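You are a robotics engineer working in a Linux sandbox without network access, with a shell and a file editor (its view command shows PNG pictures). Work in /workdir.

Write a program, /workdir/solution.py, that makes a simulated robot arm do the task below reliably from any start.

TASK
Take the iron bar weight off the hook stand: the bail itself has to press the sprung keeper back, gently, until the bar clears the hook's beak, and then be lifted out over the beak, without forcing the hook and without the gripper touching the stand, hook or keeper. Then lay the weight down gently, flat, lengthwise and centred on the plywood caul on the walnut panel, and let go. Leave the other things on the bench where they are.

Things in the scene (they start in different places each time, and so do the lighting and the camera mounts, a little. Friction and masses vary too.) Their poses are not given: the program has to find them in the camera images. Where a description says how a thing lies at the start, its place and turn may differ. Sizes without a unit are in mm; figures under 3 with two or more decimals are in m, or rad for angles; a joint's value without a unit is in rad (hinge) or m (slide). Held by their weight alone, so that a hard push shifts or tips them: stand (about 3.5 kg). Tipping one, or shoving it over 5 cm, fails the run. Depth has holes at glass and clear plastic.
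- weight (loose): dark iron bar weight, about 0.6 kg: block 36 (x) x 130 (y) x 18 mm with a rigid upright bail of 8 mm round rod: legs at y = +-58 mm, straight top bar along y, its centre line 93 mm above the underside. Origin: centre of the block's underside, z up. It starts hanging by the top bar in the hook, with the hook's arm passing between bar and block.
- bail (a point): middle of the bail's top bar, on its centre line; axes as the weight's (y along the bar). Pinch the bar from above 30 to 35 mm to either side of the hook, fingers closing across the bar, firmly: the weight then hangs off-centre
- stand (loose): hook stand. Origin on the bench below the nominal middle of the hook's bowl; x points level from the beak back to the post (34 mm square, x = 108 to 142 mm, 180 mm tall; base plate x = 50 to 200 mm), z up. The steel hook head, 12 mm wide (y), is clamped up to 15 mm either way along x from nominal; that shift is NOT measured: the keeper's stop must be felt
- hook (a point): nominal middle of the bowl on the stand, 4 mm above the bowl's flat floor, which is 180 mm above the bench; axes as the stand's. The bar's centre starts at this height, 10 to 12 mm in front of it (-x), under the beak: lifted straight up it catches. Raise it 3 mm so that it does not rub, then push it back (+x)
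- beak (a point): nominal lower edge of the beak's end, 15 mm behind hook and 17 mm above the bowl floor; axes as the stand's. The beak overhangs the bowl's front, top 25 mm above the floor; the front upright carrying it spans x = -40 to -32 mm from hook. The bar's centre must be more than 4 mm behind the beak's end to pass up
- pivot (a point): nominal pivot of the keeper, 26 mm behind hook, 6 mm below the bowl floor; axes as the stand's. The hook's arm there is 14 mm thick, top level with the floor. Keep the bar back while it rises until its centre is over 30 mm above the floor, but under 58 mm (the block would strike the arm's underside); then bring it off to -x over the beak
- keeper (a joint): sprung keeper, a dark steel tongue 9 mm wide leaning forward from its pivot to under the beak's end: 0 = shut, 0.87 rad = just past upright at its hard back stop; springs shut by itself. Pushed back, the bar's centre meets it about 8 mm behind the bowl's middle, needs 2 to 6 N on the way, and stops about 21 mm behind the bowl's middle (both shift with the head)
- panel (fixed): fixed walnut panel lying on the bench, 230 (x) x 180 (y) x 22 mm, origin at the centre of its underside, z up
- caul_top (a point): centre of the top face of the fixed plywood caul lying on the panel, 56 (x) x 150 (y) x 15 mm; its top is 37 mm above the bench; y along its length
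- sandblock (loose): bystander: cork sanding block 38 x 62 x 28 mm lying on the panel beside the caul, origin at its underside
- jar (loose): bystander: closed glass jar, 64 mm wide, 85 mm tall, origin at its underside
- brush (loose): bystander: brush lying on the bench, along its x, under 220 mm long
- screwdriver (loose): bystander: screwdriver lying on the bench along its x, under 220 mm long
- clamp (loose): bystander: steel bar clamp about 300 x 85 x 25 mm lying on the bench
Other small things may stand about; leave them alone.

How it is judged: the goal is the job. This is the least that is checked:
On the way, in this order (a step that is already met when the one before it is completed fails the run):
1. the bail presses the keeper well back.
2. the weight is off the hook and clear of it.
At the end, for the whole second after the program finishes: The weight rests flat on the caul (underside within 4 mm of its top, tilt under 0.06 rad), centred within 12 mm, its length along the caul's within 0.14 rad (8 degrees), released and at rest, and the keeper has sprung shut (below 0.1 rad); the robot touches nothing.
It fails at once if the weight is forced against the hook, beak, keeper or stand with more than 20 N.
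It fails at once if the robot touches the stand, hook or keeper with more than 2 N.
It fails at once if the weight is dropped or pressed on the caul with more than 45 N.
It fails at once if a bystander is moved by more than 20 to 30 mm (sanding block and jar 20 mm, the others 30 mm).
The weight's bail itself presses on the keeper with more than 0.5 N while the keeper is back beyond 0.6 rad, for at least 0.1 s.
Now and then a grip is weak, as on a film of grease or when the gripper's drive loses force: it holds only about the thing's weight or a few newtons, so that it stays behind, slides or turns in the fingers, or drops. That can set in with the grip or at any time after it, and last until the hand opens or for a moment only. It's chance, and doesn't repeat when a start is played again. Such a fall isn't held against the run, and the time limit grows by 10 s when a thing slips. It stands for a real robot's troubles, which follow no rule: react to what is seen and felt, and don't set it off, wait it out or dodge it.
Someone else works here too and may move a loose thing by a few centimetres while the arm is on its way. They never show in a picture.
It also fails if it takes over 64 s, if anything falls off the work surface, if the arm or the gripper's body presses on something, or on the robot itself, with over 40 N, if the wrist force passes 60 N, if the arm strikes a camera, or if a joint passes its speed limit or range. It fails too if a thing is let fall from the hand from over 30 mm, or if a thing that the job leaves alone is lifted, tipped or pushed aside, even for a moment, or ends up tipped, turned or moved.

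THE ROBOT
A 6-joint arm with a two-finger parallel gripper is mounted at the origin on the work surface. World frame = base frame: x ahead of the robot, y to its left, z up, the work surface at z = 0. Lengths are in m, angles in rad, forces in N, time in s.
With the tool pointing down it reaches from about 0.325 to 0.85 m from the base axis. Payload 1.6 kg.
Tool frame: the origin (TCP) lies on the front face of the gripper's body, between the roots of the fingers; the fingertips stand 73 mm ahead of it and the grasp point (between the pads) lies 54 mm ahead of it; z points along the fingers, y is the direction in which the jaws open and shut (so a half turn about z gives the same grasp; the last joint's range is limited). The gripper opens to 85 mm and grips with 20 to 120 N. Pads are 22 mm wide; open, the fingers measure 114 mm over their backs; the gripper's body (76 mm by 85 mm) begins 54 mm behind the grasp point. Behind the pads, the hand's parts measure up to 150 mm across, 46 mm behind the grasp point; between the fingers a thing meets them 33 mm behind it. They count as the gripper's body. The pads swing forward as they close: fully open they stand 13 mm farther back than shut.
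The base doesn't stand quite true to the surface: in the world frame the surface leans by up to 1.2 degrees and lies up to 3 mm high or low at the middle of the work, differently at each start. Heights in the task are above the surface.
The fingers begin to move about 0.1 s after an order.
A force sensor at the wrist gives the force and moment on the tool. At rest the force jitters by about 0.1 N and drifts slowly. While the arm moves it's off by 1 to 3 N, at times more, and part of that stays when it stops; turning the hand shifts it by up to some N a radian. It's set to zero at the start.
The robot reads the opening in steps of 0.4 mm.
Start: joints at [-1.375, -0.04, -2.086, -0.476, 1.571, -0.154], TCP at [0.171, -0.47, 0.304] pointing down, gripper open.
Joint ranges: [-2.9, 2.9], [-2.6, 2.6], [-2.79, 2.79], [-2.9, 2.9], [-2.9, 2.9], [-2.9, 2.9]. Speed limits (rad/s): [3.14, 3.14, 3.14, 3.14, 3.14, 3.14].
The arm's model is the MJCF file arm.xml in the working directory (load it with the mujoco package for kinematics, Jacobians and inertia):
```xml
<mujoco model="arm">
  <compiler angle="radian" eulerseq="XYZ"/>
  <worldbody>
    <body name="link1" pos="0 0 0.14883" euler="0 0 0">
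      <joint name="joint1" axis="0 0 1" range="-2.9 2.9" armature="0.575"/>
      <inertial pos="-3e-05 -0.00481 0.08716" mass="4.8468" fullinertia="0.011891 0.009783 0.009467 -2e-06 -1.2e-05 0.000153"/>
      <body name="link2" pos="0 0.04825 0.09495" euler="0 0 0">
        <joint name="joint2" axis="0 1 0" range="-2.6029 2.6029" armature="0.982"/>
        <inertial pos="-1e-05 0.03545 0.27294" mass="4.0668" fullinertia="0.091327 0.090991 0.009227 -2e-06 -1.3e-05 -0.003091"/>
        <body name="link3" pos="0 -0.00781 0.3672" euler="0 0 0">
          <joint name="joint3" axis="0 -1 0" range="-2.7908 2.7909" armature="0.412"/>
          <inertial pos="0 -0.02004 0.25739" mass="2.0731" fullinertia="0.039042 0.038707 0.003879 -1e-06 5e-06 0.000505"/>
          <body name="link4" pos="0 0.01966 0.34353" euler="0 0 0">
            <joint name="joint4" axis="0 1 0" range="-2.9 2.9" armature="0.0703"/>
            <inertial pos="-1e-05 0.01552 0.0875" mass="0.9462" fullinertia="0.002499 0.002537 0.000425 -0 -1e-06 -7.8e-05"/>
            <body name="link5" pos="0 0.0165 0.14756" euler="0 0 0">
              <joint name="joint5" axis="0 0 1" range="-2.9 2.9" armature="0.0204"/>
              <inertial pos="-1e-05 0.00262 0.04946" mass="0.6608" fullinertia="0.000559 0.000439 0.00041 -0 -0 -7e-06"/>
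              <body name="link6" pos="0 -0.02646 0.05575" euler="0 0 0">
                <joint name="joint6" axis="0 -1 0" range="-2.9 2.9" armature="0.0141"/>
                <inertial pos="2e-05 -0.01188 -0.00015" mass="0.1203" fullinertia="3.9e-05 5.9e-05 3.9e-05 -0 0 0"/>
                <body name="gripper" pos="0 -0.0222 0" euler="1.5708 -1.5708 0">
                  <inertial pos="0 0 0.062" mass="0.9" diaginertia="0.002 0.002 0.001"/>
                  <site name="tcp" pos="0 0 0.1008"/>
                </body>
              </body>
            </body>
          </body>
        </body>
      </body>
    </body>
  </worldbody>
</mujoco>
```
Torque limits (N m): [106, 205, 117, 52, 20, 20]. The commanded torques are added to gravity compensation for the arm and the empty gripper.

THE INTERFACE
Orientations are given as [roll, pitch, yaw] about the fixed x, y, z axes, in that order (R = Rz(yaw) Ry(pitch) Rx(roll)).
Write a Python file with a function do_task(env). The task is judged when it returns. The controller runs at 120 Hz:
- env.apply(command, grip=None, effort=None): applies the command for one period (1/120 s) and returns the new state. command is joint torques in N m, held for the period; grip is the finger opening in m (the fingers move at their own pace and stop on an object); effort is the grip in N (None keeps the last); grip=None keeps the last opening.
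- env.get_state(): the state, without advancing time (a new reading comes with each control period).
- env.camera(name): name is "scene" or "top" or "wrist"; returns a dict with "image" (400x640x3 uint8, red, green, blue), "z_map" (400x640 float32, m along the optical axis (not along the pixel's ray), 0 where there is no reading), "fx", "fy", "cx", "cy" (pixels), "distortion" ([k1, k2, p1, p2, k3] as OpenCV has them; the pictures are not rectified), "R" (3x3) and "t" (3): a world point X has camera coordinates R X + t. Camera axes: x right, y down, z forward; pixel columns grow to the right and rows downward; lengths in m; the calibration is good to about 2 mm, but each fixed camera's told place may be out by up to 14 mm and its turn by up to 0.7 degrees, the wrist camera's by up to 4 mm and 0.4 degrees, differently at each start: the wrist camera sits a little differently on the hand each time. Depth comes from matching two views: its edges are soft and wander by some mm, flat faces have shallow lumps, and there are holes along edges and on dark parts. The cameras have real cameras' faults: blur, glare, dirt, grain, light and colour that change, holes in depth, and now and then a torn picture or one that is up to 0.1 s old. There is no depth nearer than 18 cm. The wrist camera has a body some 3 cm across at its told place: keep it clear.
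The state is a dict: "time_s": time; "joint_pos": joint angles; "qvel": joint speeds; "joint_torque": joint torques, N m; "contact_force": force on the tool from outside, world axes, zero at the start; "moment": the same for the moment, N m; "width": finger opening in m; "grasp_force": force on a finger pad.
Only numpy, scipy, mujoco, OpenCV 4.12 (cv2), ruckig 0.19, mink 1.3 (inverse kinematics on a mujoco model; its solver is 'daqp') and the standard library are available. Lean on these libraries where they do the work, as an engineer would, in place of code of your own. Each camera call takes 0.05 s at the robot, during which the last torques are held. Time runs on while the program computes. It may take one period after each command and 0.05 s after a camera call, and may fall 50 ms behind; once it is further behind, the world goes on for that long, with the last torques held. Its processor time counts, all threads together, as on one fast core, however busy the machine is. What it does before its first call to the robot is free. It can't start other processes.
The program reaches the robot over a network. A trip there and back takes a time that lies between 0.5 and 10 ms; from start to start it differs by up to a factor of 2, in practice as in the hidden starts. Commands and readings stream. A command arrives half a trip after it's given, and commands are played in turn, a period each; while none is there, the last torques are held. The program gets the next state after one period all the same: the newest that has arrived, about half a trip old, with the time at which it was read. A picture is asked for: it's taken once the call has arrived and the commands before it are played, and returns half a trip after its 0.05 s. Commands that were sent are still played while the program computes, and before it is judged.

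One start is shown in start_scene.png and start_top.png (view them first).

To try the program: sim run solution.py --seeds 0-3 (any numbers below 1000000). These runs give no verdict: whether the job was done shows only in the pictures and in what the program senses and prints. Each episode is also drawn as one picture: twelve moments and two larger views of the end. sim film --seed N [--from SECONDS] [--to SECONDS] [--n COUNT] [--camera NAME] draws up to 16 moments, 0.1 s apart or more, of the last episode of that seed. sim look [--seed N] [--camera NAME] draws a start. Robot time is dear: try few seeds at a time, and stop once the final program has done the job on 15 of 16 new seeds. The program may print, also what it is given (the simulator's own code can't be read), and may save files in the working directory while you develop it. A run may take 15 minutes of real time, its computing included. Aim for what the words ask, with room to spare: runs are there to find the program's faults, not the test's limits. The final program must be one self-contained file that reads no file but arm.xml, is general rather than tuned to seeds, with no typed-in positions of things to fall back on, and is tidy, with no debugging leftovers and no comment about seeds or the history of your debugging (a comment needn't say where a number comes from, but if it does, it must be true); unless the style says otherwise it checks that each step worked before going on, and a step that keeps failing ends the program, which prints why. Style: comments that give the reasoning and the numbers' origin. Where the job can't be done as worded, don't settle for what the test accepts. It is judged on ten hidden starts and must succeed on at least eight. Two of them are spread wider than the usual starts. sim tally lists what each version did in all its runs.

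View /workdir/start_scene.png

View /workdir/start_top.png

```bash
cd /workdir; ls -la; cat arm.xml | head -5; sim --help; sim run --help; sim look --help; sim film --help; nproc; python -V; pip list 2>/dev/null
```

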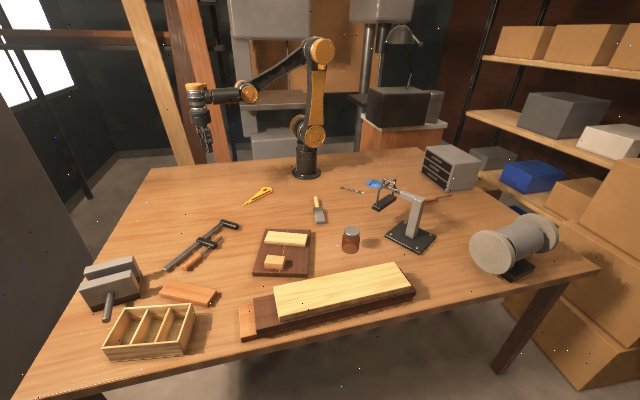

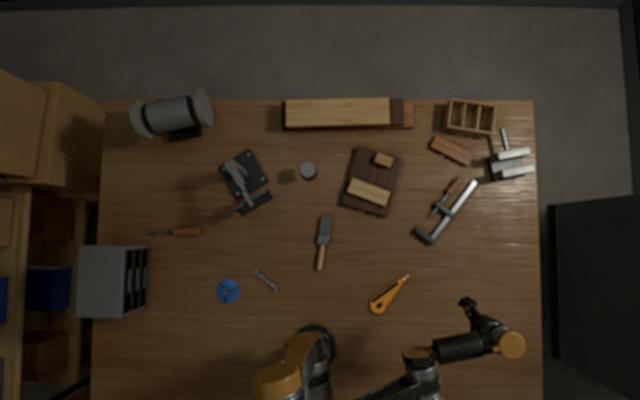

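```text
total 624
drwxr-xr-x  3 agent agent   4096 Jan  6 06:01 .
drwxr-xr-x 23 root  root    4096 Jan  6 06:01 ..
-rw-r--r--  1 agent agent   2099 Jan  1  1970 arm.xml
drwxr-xr-x  2 agent agent   4096 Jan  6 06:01 pics
-rw-r--r--  1 agent agent 289631 Jan  1  1970 start_scene.png
-rw-r--r--  1 agent agent 329660 Jan  1  1970 start_top.png
<mujoco model="arm">
  <compiler angle="radian" eulerseq="XYZ"/>
  <worldbody>
    <body name="link1" pos="0 0 0.14883" euler="0 0 0">
      <joint name="joint1" axis="0 0 1" range="-2.9 2.9" armature="0.575"/>
usage: sim [-h] {run,look,film,tally} ...

positional arguments:
  {run,look,film,tally}

options:
  -h, --help            show this help message and exit
usage: sim run [-h] [--seeds SEEDS] [--film] program

positional arguments:
  program

options:
  -h, --help     show this help message and exit
  --seeds SEEDS
  --film
usage: sim look [-h] [--seed SEED] [--camera CAMERA]

options:
  -h, --help       show this help message and exit
  --seed SEED
  --camera CAMERA
usage: sim film [-h] [--seed SEED] [--from START] [--to STOP] [--n N]
                [--camera CAMERA]

options:
  -h, --help       show this help message and exit
  --seed SEED
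  --from START
  --to STOP
  --n N
  --camera CAMERA
4
Python 3.13.15
```

```bash
cd /workdir; ls pics; for s in 1 2 3; do sim look --seed $s --camera top; done; sim look --seed 1 --camera wrist; sim look --seed 1; sim tally; python -c "import matplotlib; print(matplotlib.__version__)"
```

```text
picture: /workdir/pics/look_1.png
picture: /workdir/pics/look_2.png
picture: /workdir/pics/look_3.png
picture: /workdir/pics/look_4.png
picture: /workdir/pics/look_5.png
no runs yet
Traceback (most recent call last):
  File "<string>", line 1, in <module>
    import matplotlib; print(matplotlib.__version__)
    ^^^^^^^^^^^^^^^^^
ModuleNotFoundError: No module named 'matplotlib'
```

```bash
cd /workdir; for s in 4 5 6 7 8; do sim look --seed $s --camera top; done; python -c "
import cv2,numpy as np
I=[cv2.resize(cv2.imread(f'pics/look_{i}.png'),(640,400)) for i in [1,2,3,6,7,8,9,10,4]]
cv2.imwrite('m.png',np.vstack([np.hstack(I[i:i+3]) for i in (0,3,6)]))"
```

View /workdir/m.png

```text
picture: /workdir/pics/look_6.png
picture: /workdir/pics/look_7.png
picture: /workdir/pics/look_8.png
picture: /workdir/pics/look_9.png
picture: /workdir/pics/look_10.png
```

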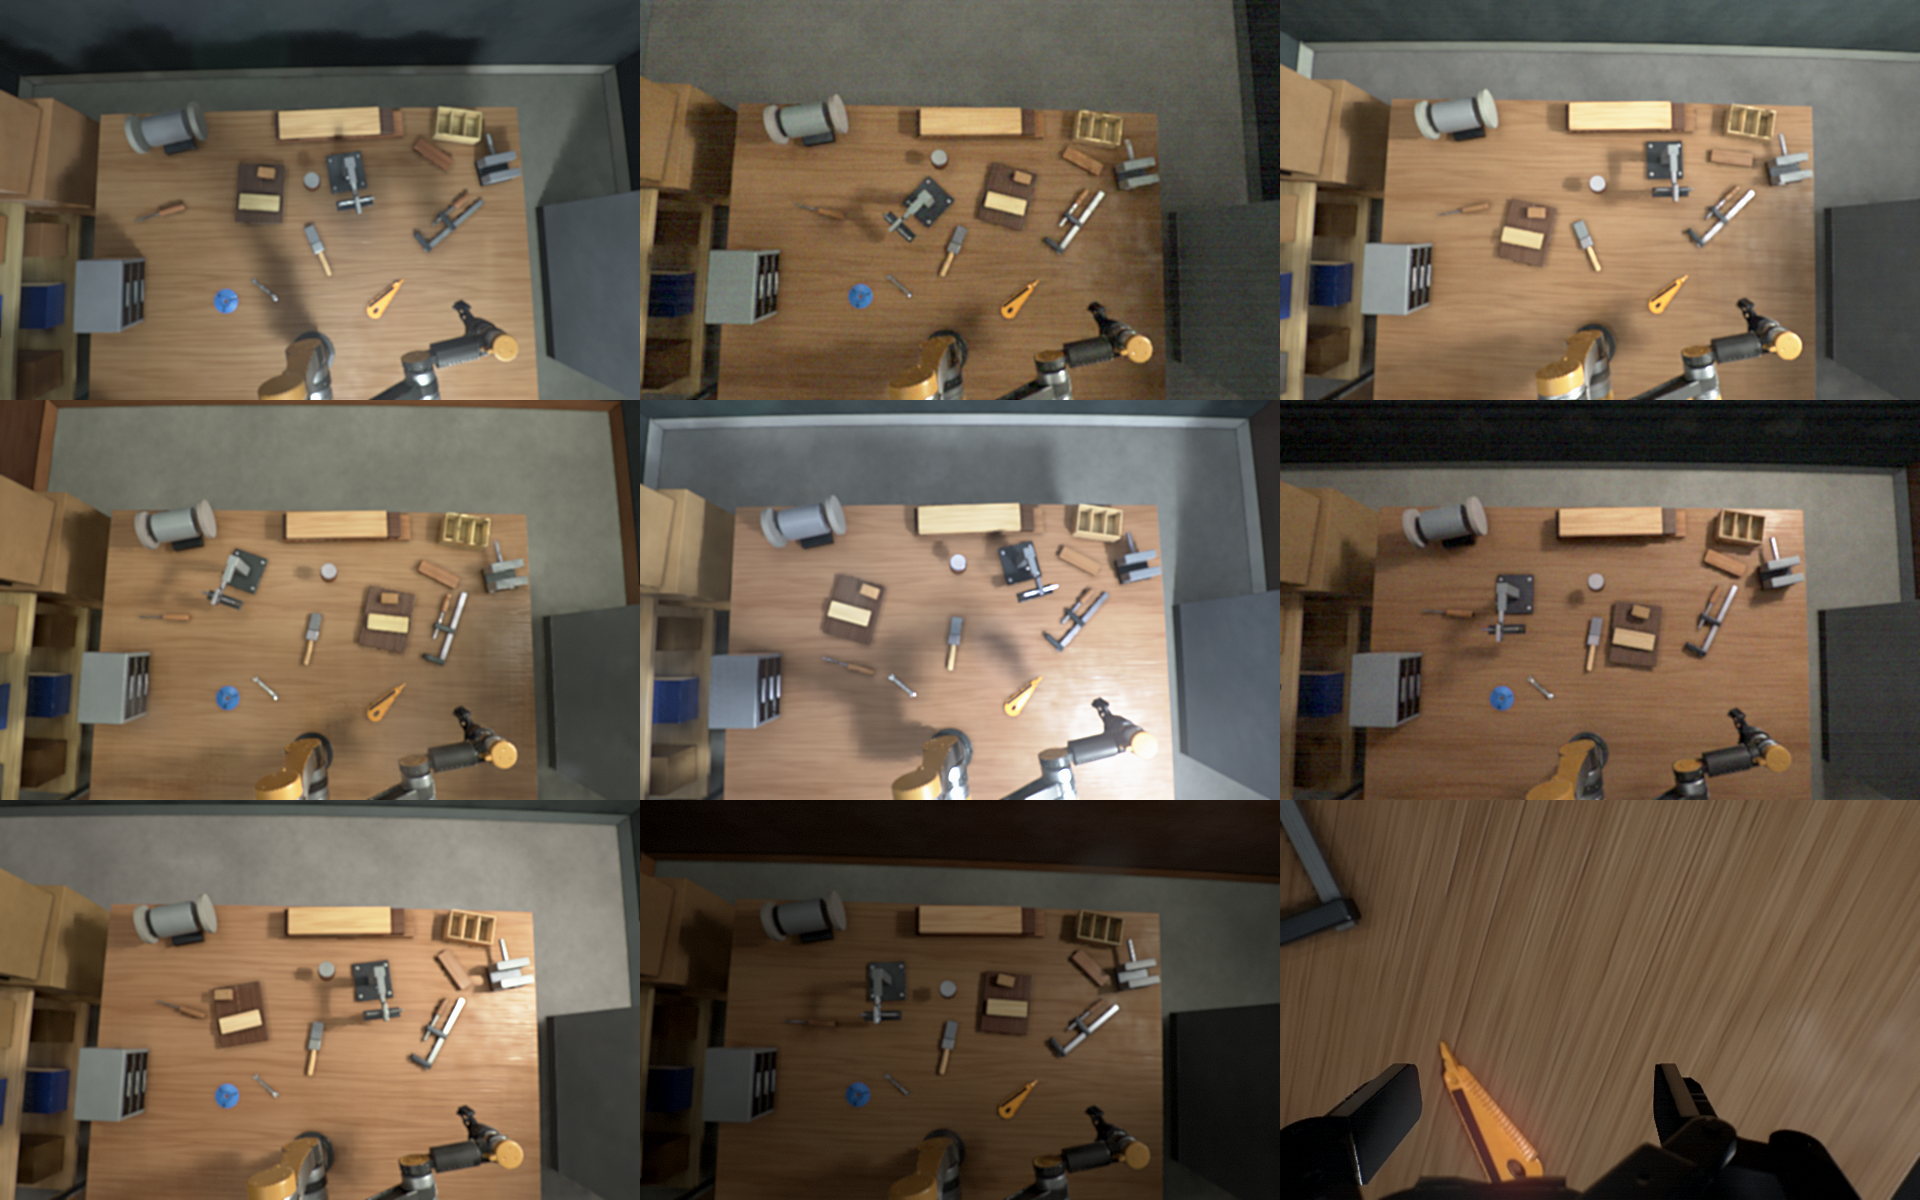

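```bash
cd /workdir; mkdir -p data; cat > grab.py <<'E'
import numpy as np, pickle, time, os
def do_task(env):
    s=env.get_state(); print(s)
    d={'s':s}
    for n in ['top','scene','wrist']:
        d[n]=[env.camera(n) for _ in range(3 if n!='wrist' else 1)]
    print(env.get_state())
    k=int(abs(d['top'][0]['t'][0])*1e7)
    print('key',k)
    pickle.dump(d,open(f'/workdir/data/g_{k}.pkl','wb'))
E
sim run grab.py --seeds 0-7; ls data pics
```

```text
seed 0: ran (1.65 s)
  peaks (forces smoothed over 0.04 s; joint_speed as a share of its limit): {'wrist_N': 0.28, 'joint_speed': 0.01}
  printed:
    {'time_s': 0.0, 'joint_pos': array([-1.37365642, -0.03800058, -2.08866997, -0.47344326,  1.5710826 ,
           -0.15383113]), 'qvel': array([ 3.00477576e-04, -1.73796672e-04, -6.09647605e-04, -2.48453204e-04,
           -5.02483376e-04, -2.07786945e-05]), 'joint_torque': array([-7.61192626e-02, -1.49442618e+01,  1.66029099e+01, -4.28689621e+00,
           -2.39208891e-03,  3.08692337e-03]), 'contact_force': array([0., 0., 0.]), 'moment': array([-8.77699815e-05, -1.23495168e-03,  7.47035114e-04]), 'grasp_force': 0.0, 'width': 0.085428}
    {'time_s': 0.35, 'joint_pos': array([-1.37364762, -0.03799115, -2.08868666, -0.47342477,  1.57108899,
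           -0.15381379]), 'qvel': array([-1.62696027e-04,  4.65735124e-05,  6.75946696e-05,  1.87288586e-04,
           -3.49765319e-04,  6.99710731e-05]), 'joint_torque': array([-8.35423289e-02, -1.53363827e+01,  1.67014808e+01, -4.13415902e+00,
           -8.95604477e-04, -5.36209332e-03]), 'contact_force': array([0.03580898, 0.17764495, 0.00965724]), 'moment': array([ 0.00029934,  0.00750437, -0.01935893]), 'grasp_force': 0.0, 'width': 0.085428}
    key 508650
seed 1: ran (1.72 s, 0.07 s of it while the program computed)
  peaks (forces smoothed over 0.04 s; joint_speed as a share of its limit): {'wrist_N': 0.29, 'joint_speed': 0.01}
  printed:
    {'time_s': 0.0, 'joint_pos': array([-1.37596614, -0.03799389, -2.08869467, -0.47345449,  1.5690233 ,
           -0.15379285]), 'qvel': array([-1.13018805e-04,  1.18505722e-04, -5.25085790e-04, -2.92567100e-05,
            6.52832040e-04,  5.03644580e-04]), 'joint_torque': array([ 2.67870379e-01, -1.50998910e+01,  1.65546486e+01, -4.28096608e+00,
            5.27304803e-02,  7.21956223e-03]), 'contact_force': array([0., 0., 0.]), 'moment': array([0.01431379, 0.00954198, 0.00539359]), 'grasp_force': 0.0, 'width': 0.085428}
    {'time_s': 0.425, 'joint_pos': array([-1.37597084, -0.0379956 , -2.0887123 , -0.47343877,  1.56899727,
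           -0.1538101 ]), 'qvel': array([-7.39477037e-05, -3.35829836e-04,  3.94421255e-04, -1.77964154e-05,
           -1.05331040e-04,  3.43388000e-04]), 'joint_torque': array([ 2.69858538e-01, -1.55120697e+01,  1.66209911e+01, -4.11595979e+00,
            1.13294395e-02, -1.00549269e-03]), 'contact_force': array([-0.08393402,  0.1781465 , -0.25756813]), 'moment': array([ 0.00077604,  0.00783766, -0.00751656]), 'grasp_force': 0.0, 'width': 0.085428}
    key 226319
seed 2: ran (1.73 s, 0.07 s of it while the program computed)
  peaks (forces smoothed over 0.04 s; joint_speed as a share of its limit): {'wrist_N': 0.29, 'joint_speed': 0.01}
  printed:
    {'time_s': 0.0, 'joint_pos': array([-1.37361868, -0.03798527, -2.08868037, -0.47344433,  1.57190429,
           -0.15378107]), 'qvel': array([-0.00018741, -0.00025569,  0.00037167,  0.00021332,  0.00036389,
           -0.0004622 ]), 'joint_torque': array([-1.54058623e-01, -1.49282739e+01,  1.66137545e+01, -4.28855127e+00,
           -4.93265754e-03, -5.60271651e-03]), 'contact_force': array([0., 0., 0.]), 'moment': array([-0.00021973,  0.00207948,  0.00156812]), 'grasp_force': 0.0, 'width': 0.085428}
    {'time_s': 0.4333, 'joint_pos': array([-1.37363809, -0.03800171, -2.08872335, -0.47345   ,  1.5719268 ,
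           -0.15380893]), 'qvel': array([-2.70161781e-04,  5.69990320e-04,  3.20087468e-04, -3.70407525e-05,
            5.32807488e-04,  6.65323285e-04]), 'joint_torque': array([-1.58184568e-01, -1.52788927e+01,  1.67019663e+01, -4.12590316e+00,
            1.90157467e-03,  7.67275457e-03]), 'contact_force': array([-0.01922641, -0.07453469, -0.2688566 ]), 'moment': array([-0.00476608,  0.00089113, -0.00493209]), 'grasp_force': 0.0, 'width': 0.085428}
    key 651790
seed 3: ran (1.77 s, 0.12 s of it while the program computed)
  peaks (forces smoothed over 0.04 s; joint_speed as a share of its limit): {'wrist_N': 0.32, 'joint_speed': 0.01}
  printed:
    {'time_s': 0.0, 'joint_pos': array([-1.37362053, -0.03798482, -2.08869106, -0.47344557,  1.57261067,
           -0.1538005 ]), 'qvel': array([-2.88042808e-04,  3.12401728e-04,  5.65055809e-05,  3.33225013e-04,
           -1.23566111e-04, -3.23061874e-04]), 'joint_torque': array([-3.31729924e-01, -1.51582803e+01,  1.65314329e+01, -4.27117516e+00,
           -4.75069096e-02, -1.11758906e-03]), 'contact_force': array([0., 0., 0.]), 'moment': array([-0.01126845,  0.00176495,  0.00859023]), 'grasp_force': 0.0, 'width': 0.085428}
    {'time_s': 0.4667, 'joint_pos': array([-1.37364233, -0.03797848, -2.08869812, -0.47346257,  1.57258775,
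           -0.15380808]), 'qvel': array([-3.31979398e-04, -1.86171806e-04,  3.16265940e-05, -8.39109349e-05,
            6.79152266e-05,  3.91736193e-04]), 'joint_torque': array([-3.33050842e-01, -1.55200823e+01,  1.66220169e+01, -4.12169426e+00,
           -2.27339430e-02, -8.46113374e-03]), 'contact_force': array([ 0.02031103,  0.0577345 , -0.112373  ]), 'moment': array([0.01406986, 0.00854686, 0.00704753]), 'grasp_force': 0.0, 'width': 0.085428}
    key 496987
seed 4: ran (1.66 s)
  peaks (forces smoothed over 0.04 s; joint_speed as a share of its limit): {'wrist_N': 0.29, 'joint_speed': 0.01}
  printed:
    {'time_s': 0.0, 'joint_pos': array([-1.3759542 , -0.03799232, -2.08868948, -0.47343074,  1.56904199,
           -0.15380123]), 'qvel': array([-6.41650504e-05,  1.55017424e-04, -1.77039418e-04, -2.69531848e-04,
           -2.76792615e-04,  1.23903935e-04]), 'joint_torque': array([ 2.07710671e-01, -1.51786269e+01,  1.65270691e+01, -4.27656971e+00,
            2.84455973e-02, -4.25511136e-03]), 'contact_force': array([0., 0., 0.]), 'moment': array([ 0.00199894, -0.00373867,  0.01749517]), 'grasp_force': 0.0, 'width': 0.085428}
    {'time_s': 0.3583, 'joint_pos': array([-1.37597673, -0.03798051, -2.088694  , -0.47342263,  1.5690514 ,
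           -0.15378331]), 'qvel': array([-5.45492095e-05, -3.35260731e-04,  3.86536108e-04,  2.64848101e-05,
           -1.92294483e-04, -2.42382856e-04]), 'joint_torque': array([ 2.00461502e-01, -1.55778966e+01,  1.66110692e+01, -4.10478648e+00,
            6.38317822e-03,  5.68481453e-03]), 'contact_force': array([ 0.13369979, -0.15304674, -0.01325099]), 'moment': array([-0.0051082 , -0.01303627, -0.00354263]), 'grasp_force': 0.0, 'width': 0.085428}
    key 376259
seed 5: ran (1.76 s, 0.11 s of it while the program computed)
  peaks (forces smoothed over 0.04 s; joint_speed as a share of its limit): {'wrist_N': 0.29, 'joint_speed': 0.01}
  printed:
    {'time_s': 0.0, 'joint_pos': array([-1.37363327, -0.03800153, -2.08868804, -0.47346947,  1.57232686,
           -0.15381954]), 'qvel': array([ 1.63904293e-04,  6.45784983e-04, -2.98807405e-04, -5.37057073e-04,
            1.82378272e-04, -3.07826367e-05]), 'joint_torque': array([-1.27395624e-01, -1.48707074e+01,  1.66310985e+01, -4.28455514e+00,
           -1.06305870e-02,  3.58129796e-03]), 'contact_force': array([0., 0., 0.]), 'moment': array([-0.01683719, -0.00592182, -0.00143645]), 'grasp_force': 0.0, 'width': 0.085428}
    {'time_s': 0.4583, 'joint_pos': array([-1.37363465, -0.03797659, -2.0886874 , -0.4734531 ,  1.57231824,
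           -0.15380813]), 'qvel': array([ 4.90947195e-05,  2.80817677e-04, -4.12809417e-04,  1.60614826e-04,
           -6.51990910e-05,  1.62393118e-04]), 'joint_torque': array([-1.44587792e-01, -1.52143909e+01,  1.67415652e+01, -4.12712834e+00,
            7.56224751e-05, -6.14395947e-03]), 'contact_force': array([ 0.10896263, -0.0475915 , -0.08171385]), 'moment': array([ 0.00194098, -0.00893153, -0.01125455]), 'grasp_force': 0.0, 'width': 0.085428}
    key 449332
seed 6: ran (1.7 s, 0.05 s of it while the program computed)
  peaks (forces smoothed over 0.04 s; joint_speed as a share of its limit): {'wrist_N': 0.3, 'joint_speed': 0.01}
  printed:
    {'time_s': 0.0, 'joint_pos': array([-1.37597223, -0.0380091 , -2.08869471, -0.47344825,  1.5690412 ,
           -0.15378368]), 'qvel': array([-3.23049067e-04,  5.30151767e-04,  3.18201774e-05, -3.14749690e-04,
           -1.93720552e-04,  1.70218067e-04]), 'joint_torque': array([ 1.81694464e-01, -1.50422635e+01,  1.65757968e+01, -4.27493804e+00,
            3.44331870e-02,  3.47948881e-03]), 'contact_force': array([0., 0., 0.]), 'moment': array([ 0.00208253, -0.01126771,  0.0077695 ]), 'grasp_force': 0.0, 'width': 0.085428}
    {'time_s': 0.4, 'joint_pos': array([-1.37595202, -0.03799559, -2.08870092, -0.47343929,  1.56906761,
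           -0.15379875]), 'qvel': array([-4.34332778e-05, -2.34538623e-04, -7.05658359e-05,  1.87441768e-04,
            6.97832233e-06,  1.46437968e-04]), 'joint_torque': array([ 1.80193053e-01, -1.54212907e+01,  1.66630479e+01, -4.12103285e+00,
            7.64685013e-03,  8.72617920e-03]), 'contact_force': array([ 0.15316223,  0.03670017, -0.00530086]), 'moment': array([-0.00074881,  0.00805478, -0.02083235]), 'grasp_force': 0.0, 'width': 0.085428}
    key 720539
seed 7: ran (1.72 s, 0.07 s of it while the program computed)
  peaks (forces smoothed over 0.04 s; joint_speed as a share of its limit): {'wrist_N': 0.29, 'joint_speed': 0.01}
  printed:
    {'time_s': 0.0, 'joint_pos': array([-1.37364459, -0.03798246, -2.08868931, -0.47347565,  1.57255754,
           -0.15381539]), 'qvel': array([-2.38247872e-04,  3.58059584e-05,  2.63022446e-05,  5.22647891e-05,
            4.96538174e-04, -3.65838233e-04]), 'joint_torque': array([-2.58267897e-01, -1.49105349e+01,  1.66100467e+01, -4.27070342e+00,
           -3.60897424e-02, -1.07841357e-02]), 'contact_force': array([0., 0., 0.]), 'moment': array([ 0.01327815, -0.0046282 , -0.01225977]), 'grasp_force': 0.0, 'width': 0.085428}
    {'time_s': 0.425, 'joint_pos': array([-1.37365031, -0.03798087, -2.08869663, -0.4734387 ,  1.5725534 ,
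           -0.15380076]), 'qvel': array([-1.90451095e-04, -1.13139760e-04,  4.26422345e-04,  1.76964088e-04,
            3.98820086e-06, -1.09753433e-04]), 'joint_torque': array([-2.67494148e-01, -1.52617067e+01,  1.67258099e+01, -4.13388708e+00,
           -1.73317295e-02,  1.31682863e-02]), 'contact_force': array([-0.12102245,  0.03142848, -0.20929696]), 'moment': array([0.00855455, 0.00291952, 0.00787241]), 'grasp_force': 0.0, 'width': 0.085428}
    key 515731
8 run
data:
g_226319.pkl
g_376259.pkl
g_449332.pkl
g_496987.pkl
g_508650.pkl
g_515731.pkl
g_651790.pkl
g_720539.pkl

pics:
look_1.png
look_10.png
look_2.png
look_3.png
look_4.png
look_5.png
look_6.png
look_7.png
look_8.png
look_9.png
```

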